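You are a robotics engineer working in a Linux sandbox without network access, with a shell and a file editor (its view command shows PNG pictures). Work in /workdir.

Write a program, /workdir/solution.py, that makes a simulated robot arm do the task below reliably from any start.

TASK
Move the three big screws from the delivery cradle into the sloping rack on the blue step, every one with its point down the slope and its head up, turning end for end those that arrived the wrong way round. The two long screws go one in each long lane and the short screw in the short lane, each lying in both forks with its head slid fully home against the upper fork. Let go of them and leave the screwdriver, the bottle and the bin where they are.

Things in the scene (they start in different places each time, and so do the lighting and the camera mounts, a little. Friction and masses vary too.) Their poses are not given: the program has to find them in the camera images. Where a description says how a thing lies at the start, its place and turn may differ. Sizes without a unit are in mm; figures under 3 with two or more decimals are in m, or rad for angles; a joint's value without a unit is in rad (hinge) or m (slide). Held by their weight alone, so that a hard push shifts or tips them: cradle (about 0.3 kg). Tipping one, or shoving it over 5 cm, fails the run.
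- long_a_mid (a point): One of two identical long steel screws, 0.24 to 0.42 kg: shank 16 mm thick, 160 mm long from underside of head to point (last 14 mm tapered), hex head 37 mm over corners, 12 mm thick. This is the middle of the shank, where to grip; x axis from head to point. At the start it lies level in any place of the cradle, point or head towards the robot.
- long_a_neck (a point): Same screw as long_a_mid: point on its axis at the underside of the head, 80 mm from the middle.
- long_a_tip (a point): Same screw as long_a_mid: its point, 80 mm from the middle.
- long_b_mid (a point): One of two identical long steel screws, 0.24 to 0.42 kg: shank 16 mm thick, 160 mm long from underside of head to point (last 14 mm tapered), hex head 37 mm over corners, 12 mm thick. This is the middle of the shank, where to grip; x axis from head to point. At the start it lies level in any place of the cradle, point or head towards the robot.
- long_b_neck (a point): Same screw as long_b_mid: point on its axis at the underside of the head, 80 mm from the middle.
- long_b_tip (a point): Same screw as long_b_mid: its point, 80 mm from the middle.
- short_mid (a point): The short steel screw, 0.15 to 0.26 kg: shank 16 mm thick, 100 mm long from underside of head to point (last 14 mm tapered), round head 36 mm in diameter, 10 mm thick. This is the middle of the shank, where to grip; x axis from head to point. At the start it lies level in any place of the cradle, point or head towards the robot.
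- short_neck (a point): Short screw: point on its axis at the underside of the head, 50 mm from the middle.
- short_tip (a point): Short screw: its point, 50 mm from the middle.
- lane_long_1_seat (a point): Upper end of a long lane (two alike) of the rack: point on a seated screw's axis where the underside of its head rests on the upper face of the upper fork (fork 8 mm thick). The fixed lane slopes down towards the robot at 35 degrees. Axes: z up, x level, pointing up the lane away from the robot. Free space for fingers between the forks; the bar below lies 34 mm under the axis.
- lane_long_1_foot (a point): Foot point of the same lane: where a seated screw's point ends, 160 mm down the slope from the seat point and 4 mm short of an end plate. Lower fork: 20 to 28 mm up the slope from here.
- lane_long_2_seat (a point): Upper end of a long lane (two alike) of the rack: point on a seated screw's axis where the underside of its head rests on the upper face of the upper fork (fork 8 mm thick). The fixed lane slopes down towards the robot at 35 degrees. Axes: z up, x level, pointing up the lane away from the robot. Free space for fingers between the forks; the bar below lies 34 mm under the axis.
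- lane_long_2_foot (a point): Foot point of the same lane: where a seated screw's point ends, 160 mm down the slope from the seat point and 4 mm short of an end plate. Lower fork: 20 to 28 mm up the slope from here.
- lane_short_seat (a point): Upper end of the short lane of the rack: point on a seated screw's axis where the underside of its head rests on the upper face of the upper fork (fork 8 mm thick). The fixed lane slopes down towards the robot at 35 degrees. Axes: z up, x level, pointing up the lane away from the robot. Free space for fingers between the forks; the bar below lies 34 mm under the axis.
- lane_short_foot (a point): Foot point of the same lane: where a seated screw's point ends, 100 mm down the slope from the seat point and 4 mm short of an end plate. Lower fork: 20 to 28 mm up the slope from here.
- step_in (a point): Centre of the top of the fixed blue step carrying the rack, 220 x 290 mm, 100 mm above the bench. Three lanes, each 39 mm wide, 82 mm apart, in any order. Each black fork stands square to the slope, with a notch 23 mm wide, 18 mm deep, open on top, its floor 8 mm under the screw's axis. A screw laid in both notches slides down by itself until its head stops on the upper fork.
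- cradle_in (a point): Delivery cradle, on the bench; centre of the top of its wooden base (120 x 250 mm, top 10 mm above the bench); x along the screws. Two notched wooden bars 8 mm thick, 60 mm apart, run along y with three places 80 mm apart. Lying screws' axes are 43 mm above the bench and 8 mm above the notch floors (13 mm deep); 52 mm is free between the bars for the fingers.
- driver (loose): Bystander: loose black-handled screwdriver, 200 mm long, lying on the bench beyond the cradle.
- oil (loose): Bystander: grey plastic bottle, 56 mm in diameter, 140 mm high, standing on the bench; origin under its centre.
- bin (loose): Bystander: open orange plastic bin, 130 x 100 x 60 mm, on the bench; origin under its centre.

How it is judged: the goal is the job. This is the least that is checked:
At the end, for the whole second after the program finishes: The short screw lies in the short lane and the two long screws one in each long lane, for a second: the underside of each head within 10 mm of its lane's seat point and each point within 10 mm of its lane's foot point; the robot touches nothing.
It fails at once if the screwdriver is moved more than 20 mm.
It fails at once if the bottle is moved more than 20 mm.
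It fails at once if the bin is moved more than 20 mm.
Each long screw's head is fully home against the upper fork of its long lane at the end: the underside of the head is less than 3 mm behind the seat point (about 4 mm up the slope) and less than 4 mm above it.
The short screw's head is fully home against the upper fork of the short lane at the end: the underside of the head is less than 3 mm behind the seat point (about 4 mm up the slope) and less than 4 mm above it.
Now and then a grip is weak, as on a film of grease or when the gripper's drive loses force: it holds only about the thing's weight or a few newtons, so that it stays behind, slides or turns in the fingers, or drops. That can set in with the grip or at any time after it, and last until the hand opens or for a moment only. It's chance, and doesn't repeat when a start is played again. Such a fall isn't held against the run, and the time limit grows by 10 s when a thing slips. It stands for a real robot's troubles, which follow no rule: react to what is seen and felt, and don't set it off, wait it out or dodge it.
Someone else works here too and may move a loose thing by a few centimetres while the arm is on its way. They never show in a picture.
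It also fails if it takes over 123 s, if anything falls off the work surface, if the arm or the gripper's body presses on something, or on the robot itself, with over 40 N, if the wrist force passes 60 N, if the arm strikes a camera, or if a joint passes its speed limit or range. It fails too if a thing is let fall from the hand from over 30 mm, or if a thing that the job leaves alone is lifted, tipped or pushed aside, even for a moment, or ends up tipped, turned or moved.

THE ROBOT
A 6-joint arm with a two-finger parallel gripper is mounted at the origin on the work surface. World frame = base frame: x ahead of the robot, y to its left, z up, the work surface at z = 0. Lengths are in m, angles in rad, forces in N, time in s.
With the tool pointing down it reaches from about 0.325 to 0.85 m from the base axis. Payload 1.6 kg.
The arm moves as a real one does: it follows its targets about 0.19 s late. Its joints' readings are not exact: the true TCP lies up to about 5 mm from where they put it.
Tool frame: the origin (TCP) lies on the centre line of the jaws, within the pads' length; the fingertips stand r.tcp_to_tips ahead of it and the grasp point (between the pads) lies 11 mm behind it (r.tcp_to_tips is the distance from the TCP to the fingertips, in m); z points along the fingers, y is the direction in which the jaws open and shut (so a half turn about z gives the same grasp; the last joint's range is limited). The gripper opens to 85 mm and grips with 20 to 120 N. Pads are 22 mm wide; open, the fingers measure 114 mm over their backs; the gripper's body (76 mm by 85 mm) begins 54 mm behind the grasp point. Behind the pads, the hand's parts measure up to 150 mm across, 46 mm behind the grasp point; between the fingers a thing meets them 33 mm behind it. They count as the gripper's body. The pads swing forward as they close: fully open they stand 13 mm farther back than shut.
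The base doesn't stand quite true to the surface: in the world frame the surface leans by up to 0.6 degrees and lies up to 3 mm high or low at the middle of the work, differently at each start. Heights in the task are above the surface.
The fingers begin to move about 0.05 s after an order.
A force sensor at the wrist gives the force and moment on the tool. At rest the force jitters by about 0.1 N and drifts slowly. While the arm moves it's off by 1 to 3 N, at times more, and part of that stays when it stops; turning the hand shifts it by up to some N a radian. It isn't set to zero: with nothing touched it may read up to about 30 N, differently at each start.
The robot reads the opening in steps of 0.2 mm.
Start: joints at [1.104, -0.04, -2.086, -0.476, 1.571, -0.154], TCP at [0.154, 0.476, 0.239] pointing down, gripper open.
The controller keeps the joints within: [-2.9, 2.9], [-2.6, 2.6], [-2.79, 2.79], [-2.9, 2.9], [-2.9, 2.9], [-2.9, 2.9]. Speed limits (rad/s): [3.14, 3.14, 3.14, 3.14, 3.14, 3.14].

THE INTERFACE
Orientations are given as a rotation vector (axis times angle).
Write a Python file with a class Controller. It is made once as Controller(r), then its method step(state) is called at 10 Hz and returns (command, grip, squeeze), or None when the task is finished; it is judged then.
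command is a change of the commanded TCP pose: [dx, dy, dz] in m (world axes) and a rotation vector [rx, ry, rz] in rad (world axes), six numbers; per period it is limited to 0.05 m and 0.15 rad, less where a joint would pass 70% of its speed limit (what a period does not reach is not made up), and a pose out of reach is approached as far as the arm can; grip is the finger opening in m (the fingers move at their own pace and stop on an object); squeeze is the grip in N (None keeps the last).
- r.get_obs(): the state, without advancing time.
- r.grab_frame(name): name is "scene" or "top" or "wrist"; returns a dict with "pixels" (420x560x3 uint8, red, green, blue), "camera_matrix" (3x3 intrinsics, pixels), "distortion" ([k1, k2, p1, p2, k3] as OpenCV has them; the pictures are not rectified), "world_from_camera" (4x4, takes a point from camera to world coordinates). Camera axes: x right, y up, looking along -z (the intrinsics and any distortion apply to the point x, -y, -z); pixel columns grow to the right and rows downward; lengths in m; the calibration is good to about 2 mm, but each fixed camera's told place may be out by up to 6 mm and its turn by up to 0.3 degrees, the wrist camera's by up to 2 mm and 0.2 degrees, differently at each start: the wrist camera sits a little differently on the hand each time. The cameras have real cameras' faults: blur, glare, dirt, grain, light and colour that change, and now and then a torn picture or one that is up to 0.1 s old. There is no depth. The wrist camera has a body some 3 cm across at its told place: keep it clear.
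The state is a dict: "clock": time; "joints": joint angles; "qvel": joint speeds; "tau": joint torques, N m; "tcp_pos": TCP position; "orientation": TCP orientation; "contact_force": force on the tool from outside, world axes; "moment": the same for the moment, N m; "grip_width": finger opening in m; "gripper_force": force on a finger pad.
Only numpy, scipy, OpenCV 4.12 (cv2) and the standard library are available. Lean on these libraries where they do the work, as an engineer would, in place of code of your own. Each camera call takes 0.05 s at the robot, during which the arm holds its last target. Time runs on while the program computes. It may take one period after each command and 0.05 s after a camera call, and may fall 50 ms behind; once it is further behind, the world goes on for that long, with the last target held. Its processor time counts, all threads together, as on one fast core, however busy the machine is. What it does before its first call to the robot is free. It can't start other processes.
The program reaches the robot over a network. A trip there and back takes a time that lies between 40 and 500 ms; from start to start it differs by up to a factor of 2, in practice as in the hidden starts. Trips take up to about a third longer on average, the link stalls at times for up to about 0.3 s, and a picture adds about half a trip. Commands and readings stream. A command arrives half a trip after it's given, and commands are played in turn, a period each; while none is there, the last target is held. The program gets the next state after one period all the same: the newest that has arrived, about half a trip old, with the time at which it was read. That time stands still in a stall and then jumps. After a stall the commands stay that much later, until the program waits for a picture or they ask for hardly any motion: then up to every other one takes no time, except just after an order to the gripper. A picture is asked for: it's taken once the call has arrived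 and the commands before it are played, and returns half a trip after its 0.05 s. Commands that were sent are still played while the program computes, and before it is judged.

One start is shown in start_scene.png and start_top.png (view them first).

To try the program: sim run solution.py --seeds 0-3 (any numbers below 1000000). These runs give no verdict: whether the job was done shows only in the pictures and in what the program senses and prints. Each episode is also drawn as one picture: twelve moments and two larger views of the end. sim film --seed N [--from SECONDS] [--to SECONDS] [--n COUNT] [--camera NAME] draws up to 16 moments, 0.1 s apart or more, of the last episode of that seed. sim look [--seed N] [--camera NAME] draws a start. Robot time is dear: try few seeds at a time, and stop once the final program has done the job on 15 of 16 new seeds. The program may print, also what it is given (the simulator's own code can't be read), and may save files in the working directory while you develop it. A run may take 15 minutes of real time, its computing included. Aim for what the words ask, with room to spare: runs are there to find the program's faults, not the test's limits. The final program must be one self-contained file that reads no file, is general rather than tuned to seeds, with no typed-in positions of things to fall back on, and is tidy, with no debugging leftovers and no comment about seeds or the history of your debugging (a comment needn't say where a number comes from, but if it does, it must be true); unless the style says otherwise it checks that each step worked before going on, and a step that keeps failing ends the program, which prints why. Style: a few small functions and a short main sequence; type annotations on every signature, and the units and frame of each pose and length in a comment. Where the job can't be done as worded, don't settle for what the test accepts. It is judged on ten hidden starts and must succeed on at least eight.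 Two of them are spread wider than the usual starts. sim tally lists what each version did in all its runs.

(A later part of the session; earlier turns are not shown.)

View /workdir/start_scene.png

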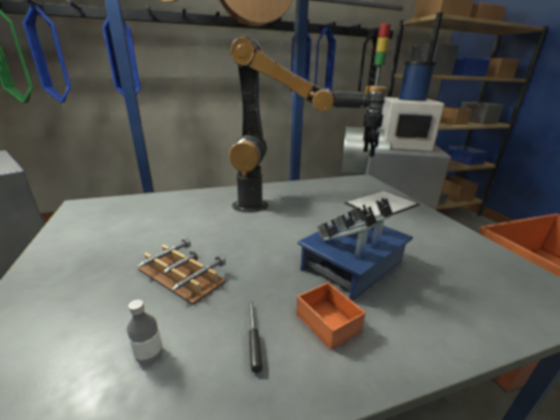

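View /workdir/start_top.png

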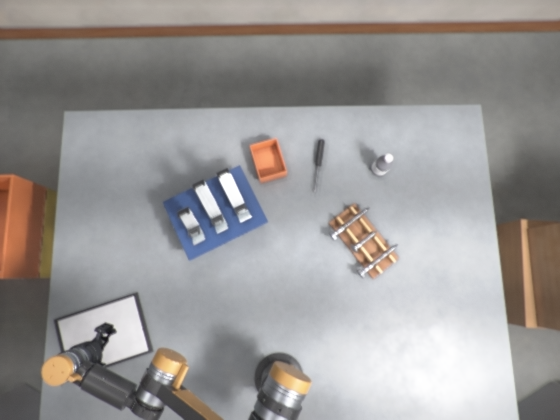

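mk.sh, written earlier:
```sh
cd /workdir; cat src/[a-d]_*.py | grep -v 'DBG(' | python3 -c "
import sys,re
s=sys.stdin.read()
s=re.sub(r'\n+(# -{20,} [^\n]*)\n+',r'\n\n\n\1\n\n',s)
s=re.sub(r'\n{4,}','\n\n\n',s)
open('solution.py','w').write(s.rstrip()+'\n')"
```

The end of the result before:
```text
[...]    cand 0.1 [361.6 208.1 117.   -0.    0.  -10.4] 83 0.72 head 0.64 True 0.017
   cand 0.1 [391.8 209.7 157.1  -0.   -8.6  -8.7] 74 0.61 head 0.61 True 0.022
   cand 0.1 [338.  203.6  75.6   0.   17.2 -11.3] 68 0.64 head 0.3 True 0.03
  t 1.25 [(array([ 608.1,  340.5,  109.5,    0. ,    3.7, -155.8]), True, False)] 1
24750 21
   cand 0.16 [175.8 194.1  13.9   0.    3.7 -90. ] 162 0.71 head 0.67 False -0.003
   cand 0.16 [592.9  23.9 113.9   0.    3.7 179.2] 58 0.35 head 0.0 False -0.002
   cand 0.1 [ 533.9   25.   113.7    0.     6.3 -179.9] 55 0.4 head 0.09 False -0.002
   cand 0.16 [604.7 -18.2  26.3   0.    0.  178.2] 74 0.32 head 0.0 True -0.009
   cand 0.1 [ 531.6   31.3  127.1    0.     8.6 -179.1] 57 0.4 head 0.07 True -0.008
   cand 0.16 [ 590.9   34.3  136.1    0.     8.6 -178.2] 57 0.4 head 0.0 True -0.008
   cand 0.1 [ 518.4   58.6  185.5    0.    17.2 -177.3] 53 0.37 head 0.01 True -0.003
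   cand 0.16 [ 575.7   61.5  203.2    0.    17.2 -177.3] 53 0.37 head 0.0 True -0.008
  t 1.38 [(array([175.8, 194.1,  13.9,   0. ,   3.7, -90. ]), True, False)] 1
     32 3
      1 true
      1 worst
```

```bash
cd /workdir && bash mk.sh && python3 -m py_compile solution.py && awk 'length>120{print FILENAME":"NR": "length}' solution.py; grep -n -i 'seed\|debug\|DBG\|environ\|import os' solution.py; sim run solution.py --seeds 100-107
```

```text
seed 100: ran (65.44 s, 3.37 s of it while the program computed)
  peaks (forces smoothed over 0.04 s; joint_speed as a share of its limit): {'wrist_N': 4.66, 'joint_speed': 0.41}
  printed:
    Done: all three screws are home.
seed 101: ran (63.85 s, 3.27 s of it while the program computed)
  peaks (forces smoothed over 0.04 s; joint_speed as a share of its limit): {'wrist_N': 7.42, 'joint_speed': 0.43}
  printed:
    Done: all three screws are home.
seed 102: ran (57.23 s, 3.5 s of it while the program computed)
  peaks (forces smoothed over 0.04 s; joint_speed as a share of its limit): {'wrist_N': 5.01, 'joint_speed': 0.54}
  printed:
    Done: all three screws are home.
seed 103: ran (64.39 s, 3.33 s of it while the program computed)
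  peaks (forces smoothed over 0.04 s; joint_speed as a share of its limit): {'wrist_N': 4.11, 'joint_speed': 0.53}
  printed:
    Done: all three screws are home.
seed 104: ran (57.18 s, 3.27 s of it while the program computed)
  peaks (forces smoothed over 0.04 s; joint_speed as a share of its limit): {'wrist_N': 4.04, 'joint_speed': 0.43}
  printed:
    Done: all three screws are home.
seed 105: ran (67.98 s, 3.26 s of it while the program computed)
  peaks (forces smoothed over 0.04 s; joint_speed as a share of its limit): {'wrist_N': 4.39, 'joint_speed': 0.4}
  printed:
    Done: all three screws are home.
seed 106: ran (63.48 s, 3.25 s of it while the program computed)
  peaks (forces smoothed over 0.04 s; joint_speed as a share of its limit): {'wrist_N': 4.27, 'joint_speed': 0.51}
  printed:
    Done: all three screws are home.
seed 107: ran (66.79 s, 3.26 s of it while the program computed)
  peaks (forces smoothed over 0.04 s; joint_speed as a share of its limit): {'wrist_N': 4.41, 'joint_speed': 0.44}
  printed:
    Done: all three screws are home.
seed 100 drawn, picture: /workdir/pics/film_44_100.png
seed 101 drawn, picture: /workdir/pics/film_44_101.png
seed 102 drawn, picture: /workdir/pics/film_44_102.png
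seed 103 drawn, picture: /workdir/pics/film_44_103.png
seed 104 drawn, picture: /workdir/pics/film_44_104.png
seed 105 drawn, picture: /workdir/pics/film_44_105.png
seed 106 drawn, picture: /workdir/pics/film_44_106.png
seed 107 drawn, picture: /workdir/pics/film_44_107.png
8 run
```

```bash
cd /workdir && sim run solution.py --seeds 108-115; cat > ends.py <<'E'
import cv2,glob,sys,numpy as np
ims=[]
for s in range(int(sys.argv[1]),int(sys.argv[2])+1):
    im=cv2.imread(sorted(glob.glob(f'pics/film_*_{s}.png'))[-1])[675:];cv2.putText(im,str(s),(480,40),0,1.2,(0,255,255),3);ims.append(im)
cv2.imwrite(sys.argv[3],np.vstack([np.hstack(ims[k:k+2]) for k in range(0,len(ims),2)]))
E
python3 ends.py 100 107 e1.png; python3 ends.py 108 115 e2.png
```

View /workdir/e1.png

View /workdir/e2.png

```text
seed 108: ran (63.38 s, 3.25 s of it while the program computed)
  peaks (forces smoothed over 0.04 s; joint_speed as a share of its limit): {'wrist_N': 5.06, 'joint_speed': 0.46}
  printed:
    Done: all three screws are home.
seed 109: ran (64.48 s, 3.24 s of it while the program computed)
  peaks (forces smoothed over 0.04 s; joint_speed as a share of its limit): {'wrist_N': 4.43, 'joint_speed': 0.51}
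  printed:
    Done: all three screws are home.
seed 110: ran (61.4 s, 3.18 s of it while the program computed)
  peaks (forces smoothed over 0.04 s; joint_speed as a share of its limit): {'wrist_N': 4.5, 'joint_speed': 0.42}
  printed:
    Done: all three screws are home.
seed 111: ran (63.34 s, 3.24 s of it while the program computed)
  peaks (forces smoothed over 0.04 s; joint_speed as a share of its limit): {'wrist_N': 3.76, 'joint_speed': 0.42}
  printed:
    Done: all three screws are home.
seed 112: ran (61.93 s, 3.58 s of it while the program computed)
  peaks (forces smoothed over 0.04 s; joint_speed as a share of its limit): {'wrist_N': 4.42, 'joint_speed': 0.49}
  printed:
    Done: all three screws are home.
seed 113: ran (60.24 s, 3.23 s of it while the program computed)
  peaks (forces smoothed over 0.04 s; joint_speed as a share of its limit): {'wrist_N': 3.67, 'joint_speed': 0.43}
  printed:
    Done: all three screws are home.
seed 114: ran (62.97 s, 3.66 s of it while the program computed)
  peaks (forces smoothed over 0.04 s; joint_speed as a share of its limit): {'wrist_N': 3.9, 'joint_speed': 0.42}
  printed:
    Done: all three screws are home.
seed 115: ran (66.78 s, 3.33 s of it while the program computed)
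  peaks (forces smoothed over 0.04 s; joint_speed as a share of its limit): {'wrist_N': 4.58, 'joint_speed': 0.51}
  printed:
    Done: all three screws are home.
seed 108 drawn, picture: /workdir/pics/film_52_108.png
seed 109 drawn, picture: /workdir/pics/film_52_109.png
seed 110 drawn, picture: /workdir/pics/film_52_110.png
seed 111 drawn, picture: /workdir/pics/film_52_111.png
seed 112 drawn, picture: /workdir/pics/film_52_112.png
seed 113 drawn, picture: /workdir/pics/film_52_113.png
seed 114 drawn, picture: /workdir/pics/film_52_114.png
seed 115 drawn, picture: /workdir/pics/film_52_115.png
8 run
```

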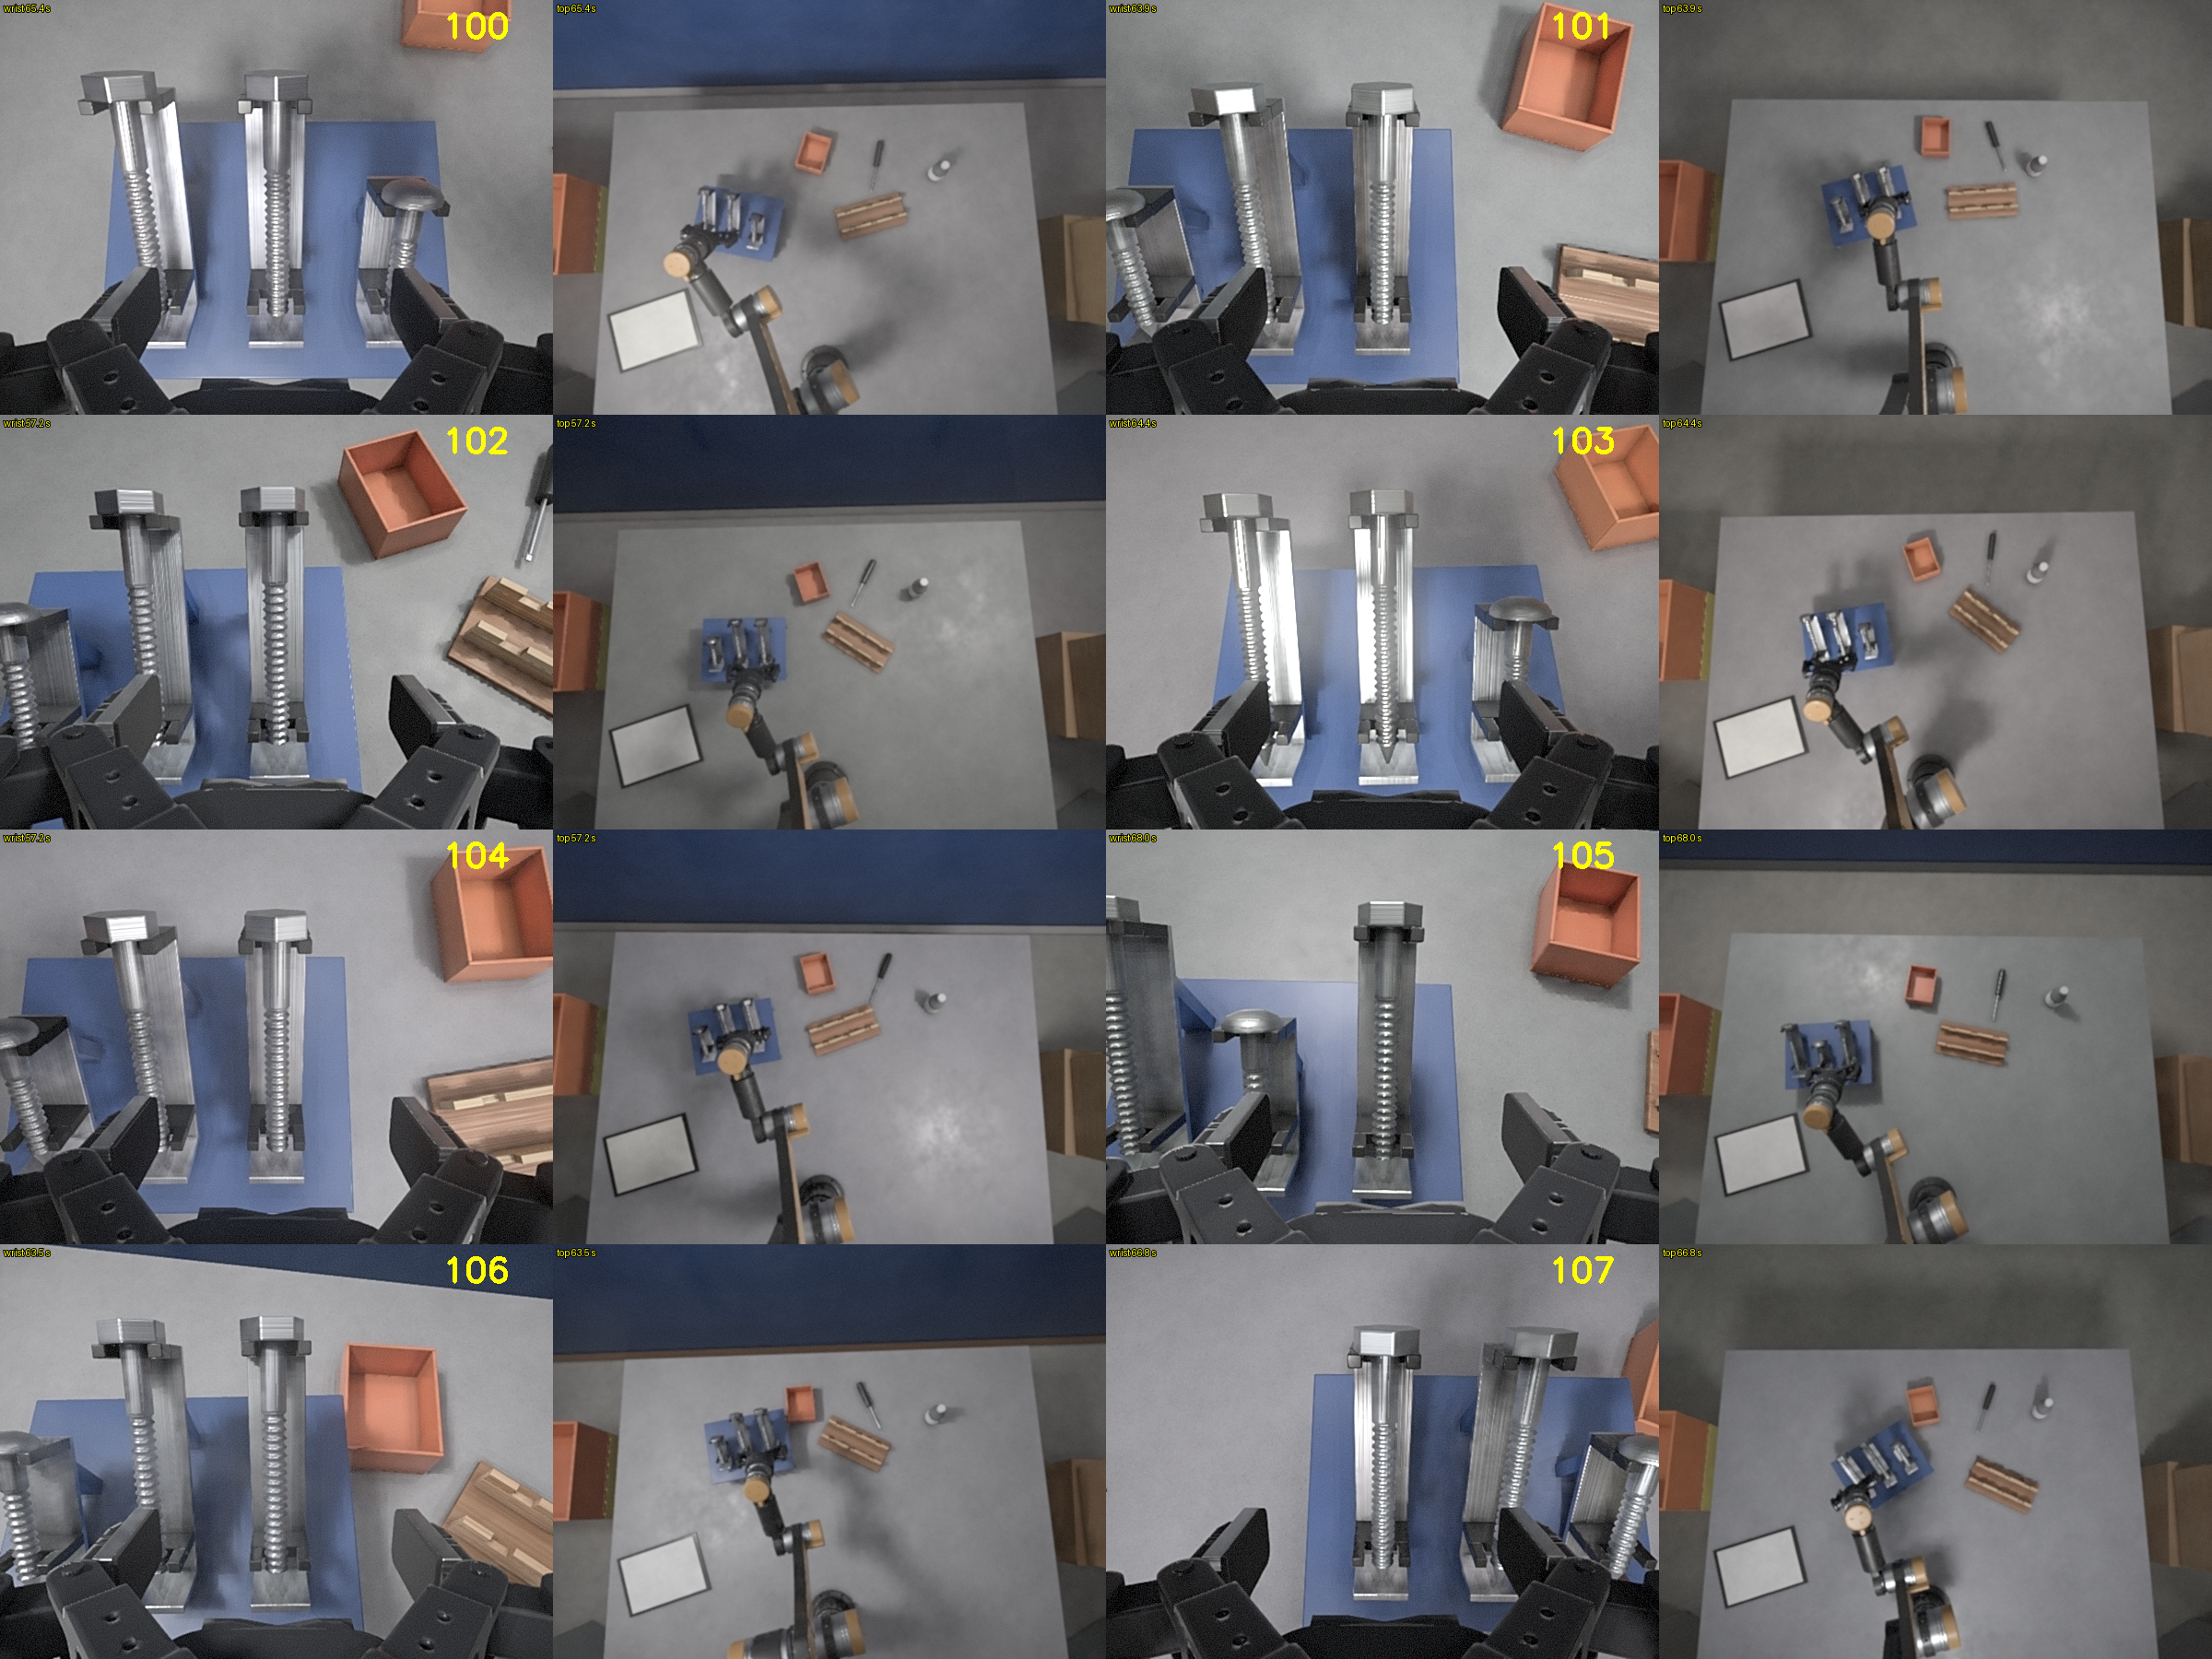

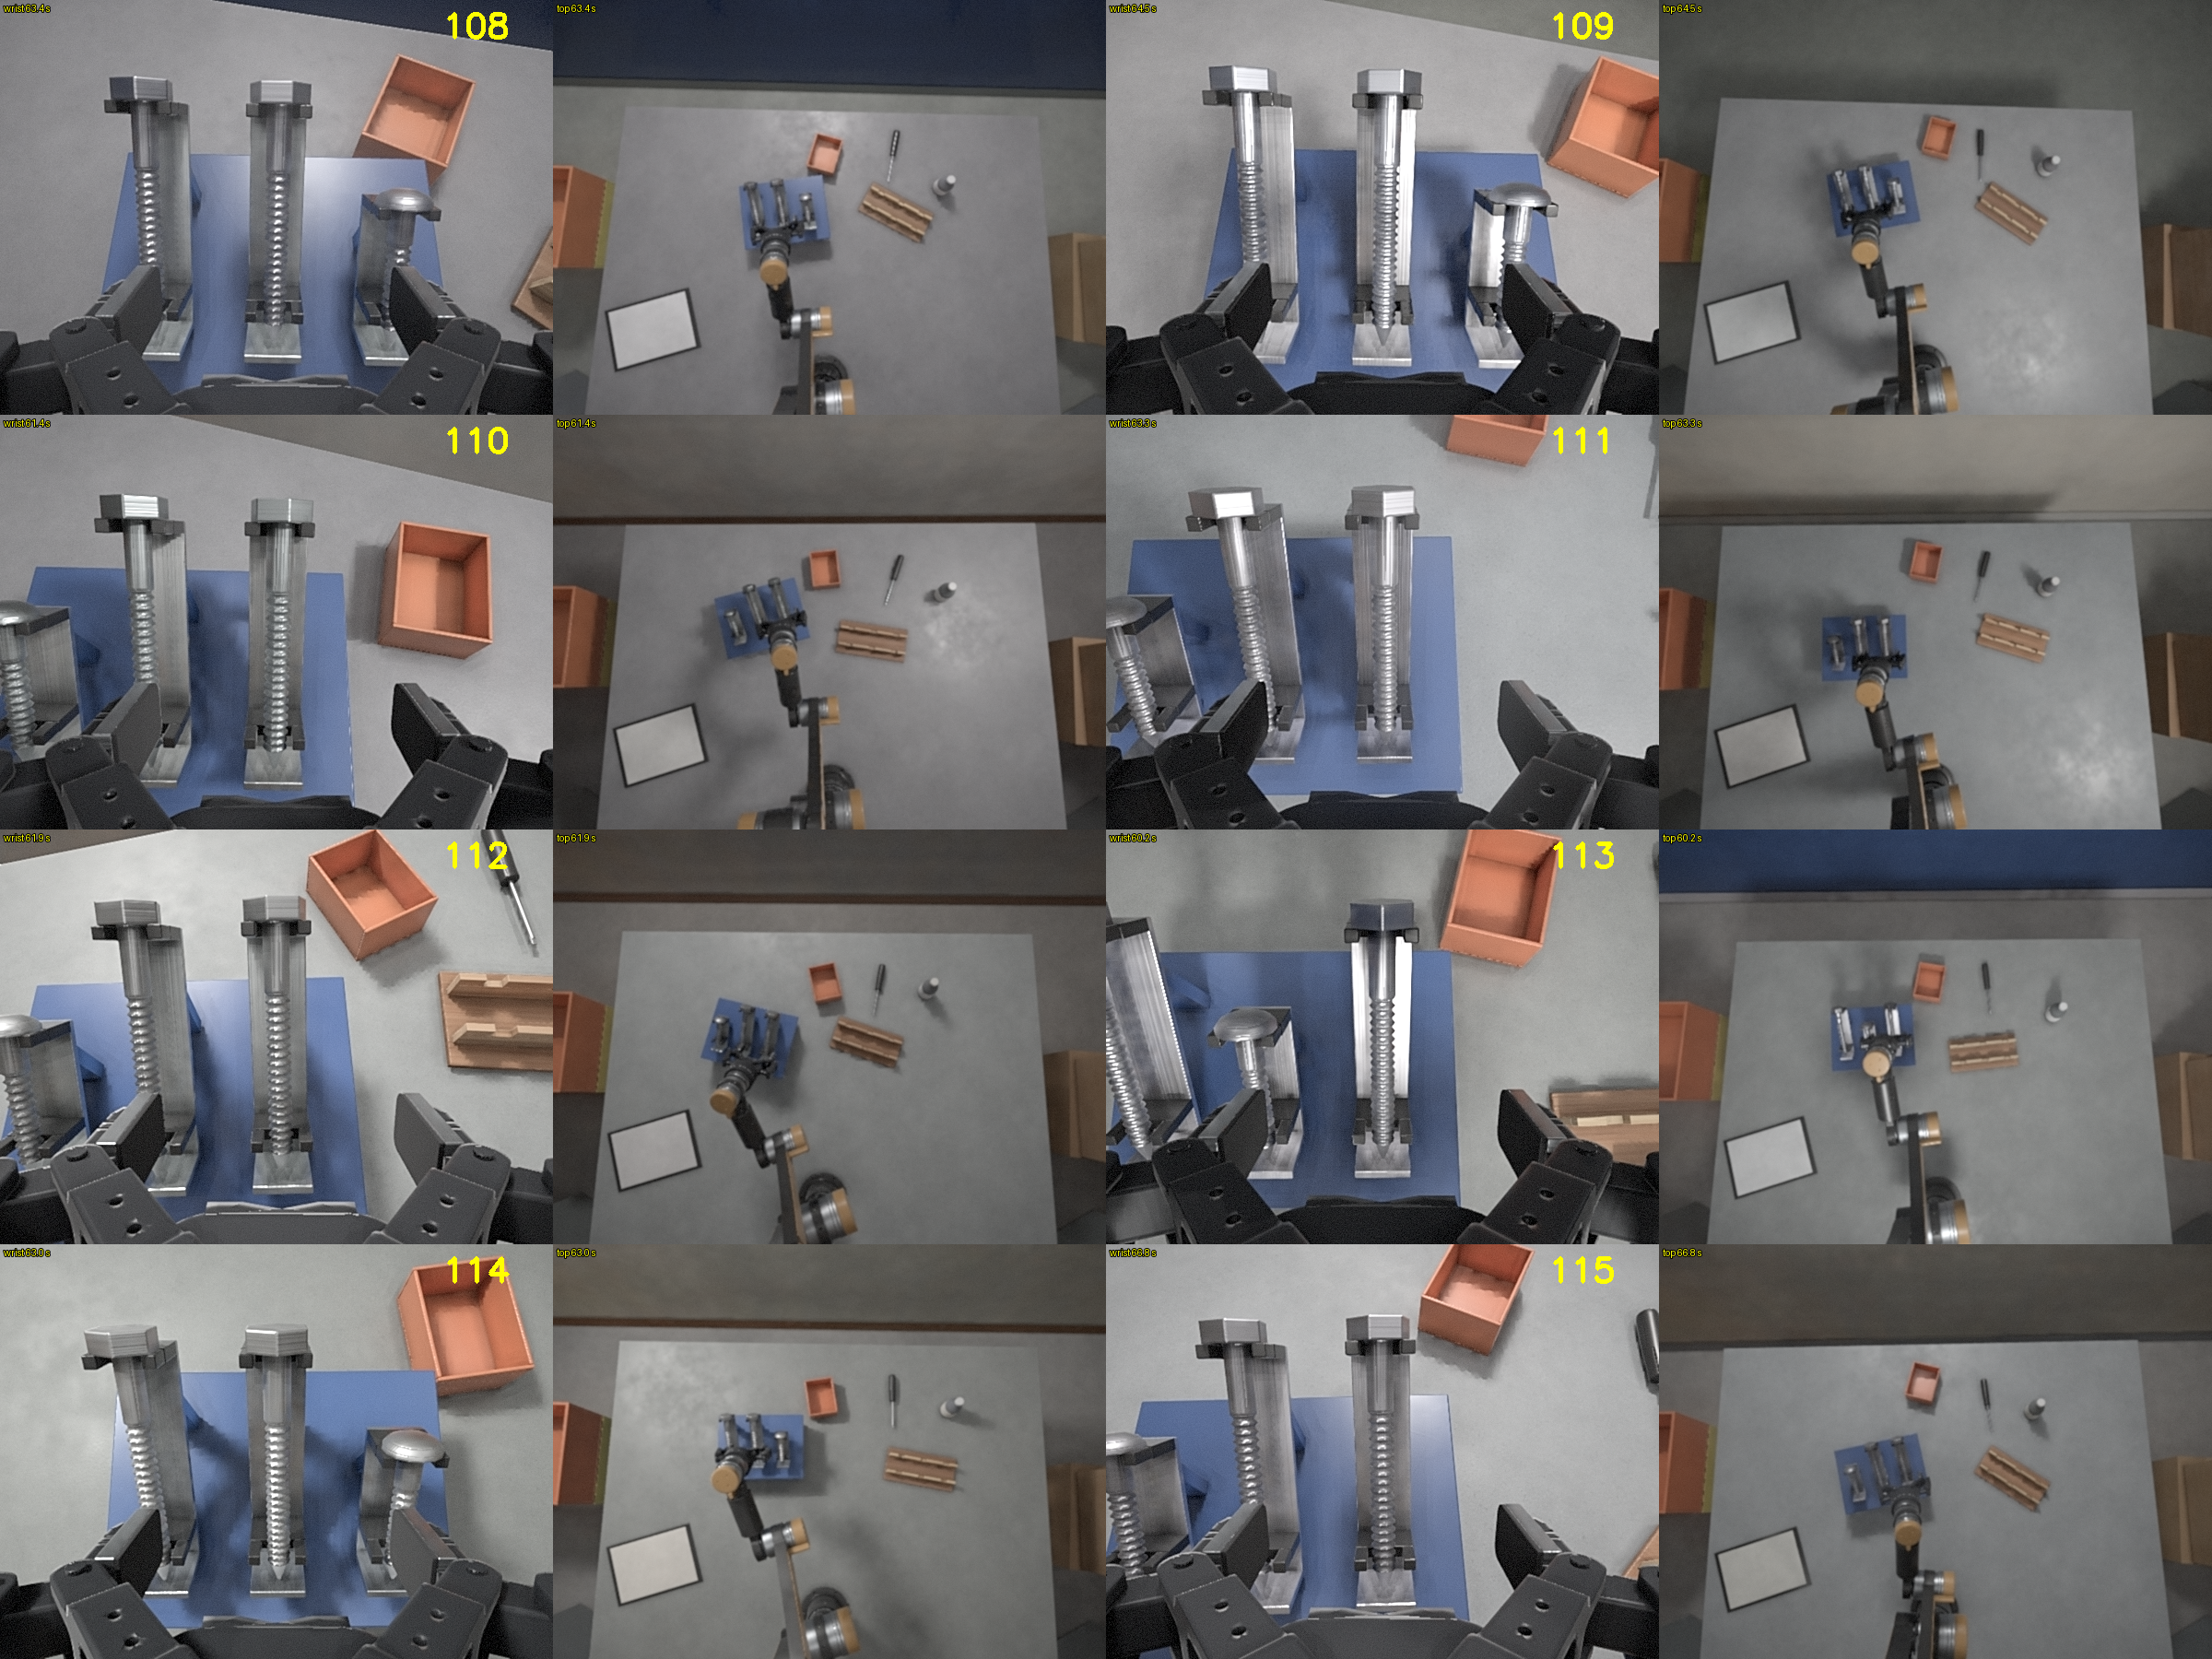

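```bash
cd /workdir && sim tally; wc -l solution.py; grep -n '^import\|^from\|print(' solution.py; sed -n '/^def job/,$p' solution.py
```

```text
version 1, probe.py: 1 runs, on seeds 1; peak wrist force 1 N, highest fall 0 mm, largest shift of a thing to be left alone 0 mm
version 2, probe.py: 3 runs, on seeds 1-3; peak wrist force 2 N, highest fall 0 mm, largest shift of a thing to be left alone 0 mm
version 3, trial.py: 3 runs, on seeds 1-3; peak wrist force 6 N, highest fall 1 mm, largest shift of a thing to be left alone 0 mm
version 4, trial.py: 6 runs, on seeds 10-15; peak wrist force 12 N, highest fall 1 mm, largest shift of a thing to be left alone 0 mm
version 5, trial.py: 3 runs, on seeds 1,14,16; peak wrist force 60 N, highest fall 133 mm, largest shift of a thing to be left alone 0 mm
version 6, trial.py: 4 runs, on seeds 16-19; peak wrist force 42 N, highest fall 236 mm, largest shift of a thing to be left alone 0 mm
version 7, trial.py: 8 runs, on seeds 20-27; peak wrist force 12 N, highest fall 3 mm, largest shift of a thing to be left alone 0 mm
version 8, trial.py: 4 runs, on seeds 30-33; peak wrist force 53 N, highest fall 94 mm, largest shift of a thing to be left alone 0 mm
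version 9, trial.py: 4 runs, on seeds 31-32,34-35; peak wrist force 10 N, highest fall 72 mm, largest shift of a thing to be left alone 2 mm
version 10, solution.py as it stands: 16 runs, on seeds 100-115; peak wrist force 7 N, highest fall 2 mm, largest shift of a thing to be left alone 1 mm
1194 solution.py
10:from copy import copy
11:from dataclasses import dataclass, field
12:from functools import cache
13:from itertools import product
14:from typing import Any, Callable, Generator, Iterator, NamedTuple, Optional, Sequence
16:import cv2
17:import numpy as np
18:from scipy.ndimage import uniform_filter1d
19:from scipy.optimize import least_squares
20:from scipy.spatial.transform import Rotation
1001:            print(f"Surveying again: {failure}.")
1174:            print(f"Setback at {arm.state['clock']:.1f} s: {failure}.")
1176:    print("Done: all three screws are home.")
1193:            print(f"Gave up: {failure}.")
def job(arm: Arm) -> Steps:
    """The main sequence."""
    scene = yield from survey(arm)
    while scene.empty:
        try:
            if arm.held:
                yield from place(arm, scene)
            elif scene.complete():
                yield from pick(arm, scene)
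            else:
                yield from search(arm, scene)
        except Failure as failure:
            scene.setbacks += 1
            if scene.setbacks > MAX_SETBACKS:
                raise
            print(f"Setback at {arm.state['clock']:.1f} s: {failure}.")
            yield from back_off(arm, scene)
    print("Done: all three screws are home.")


class Controller:
    """Plays the job, one order for each state."""

    def __init__(self, r: Any) -> None:
        cv2.setNumThreads(1)
        self.arm = Arm(r)
        self.orders = job(self.arm)

    def step(self, state: dict[str, Any]) -> Optional[Order]:
        """The next order, or None once the job is done or given up."""
        self.arm.state = state
        try:
            return next(self.orders, None)
        except Failure as failure:
            print(f"Gave up: {failure}.")
            return None
```

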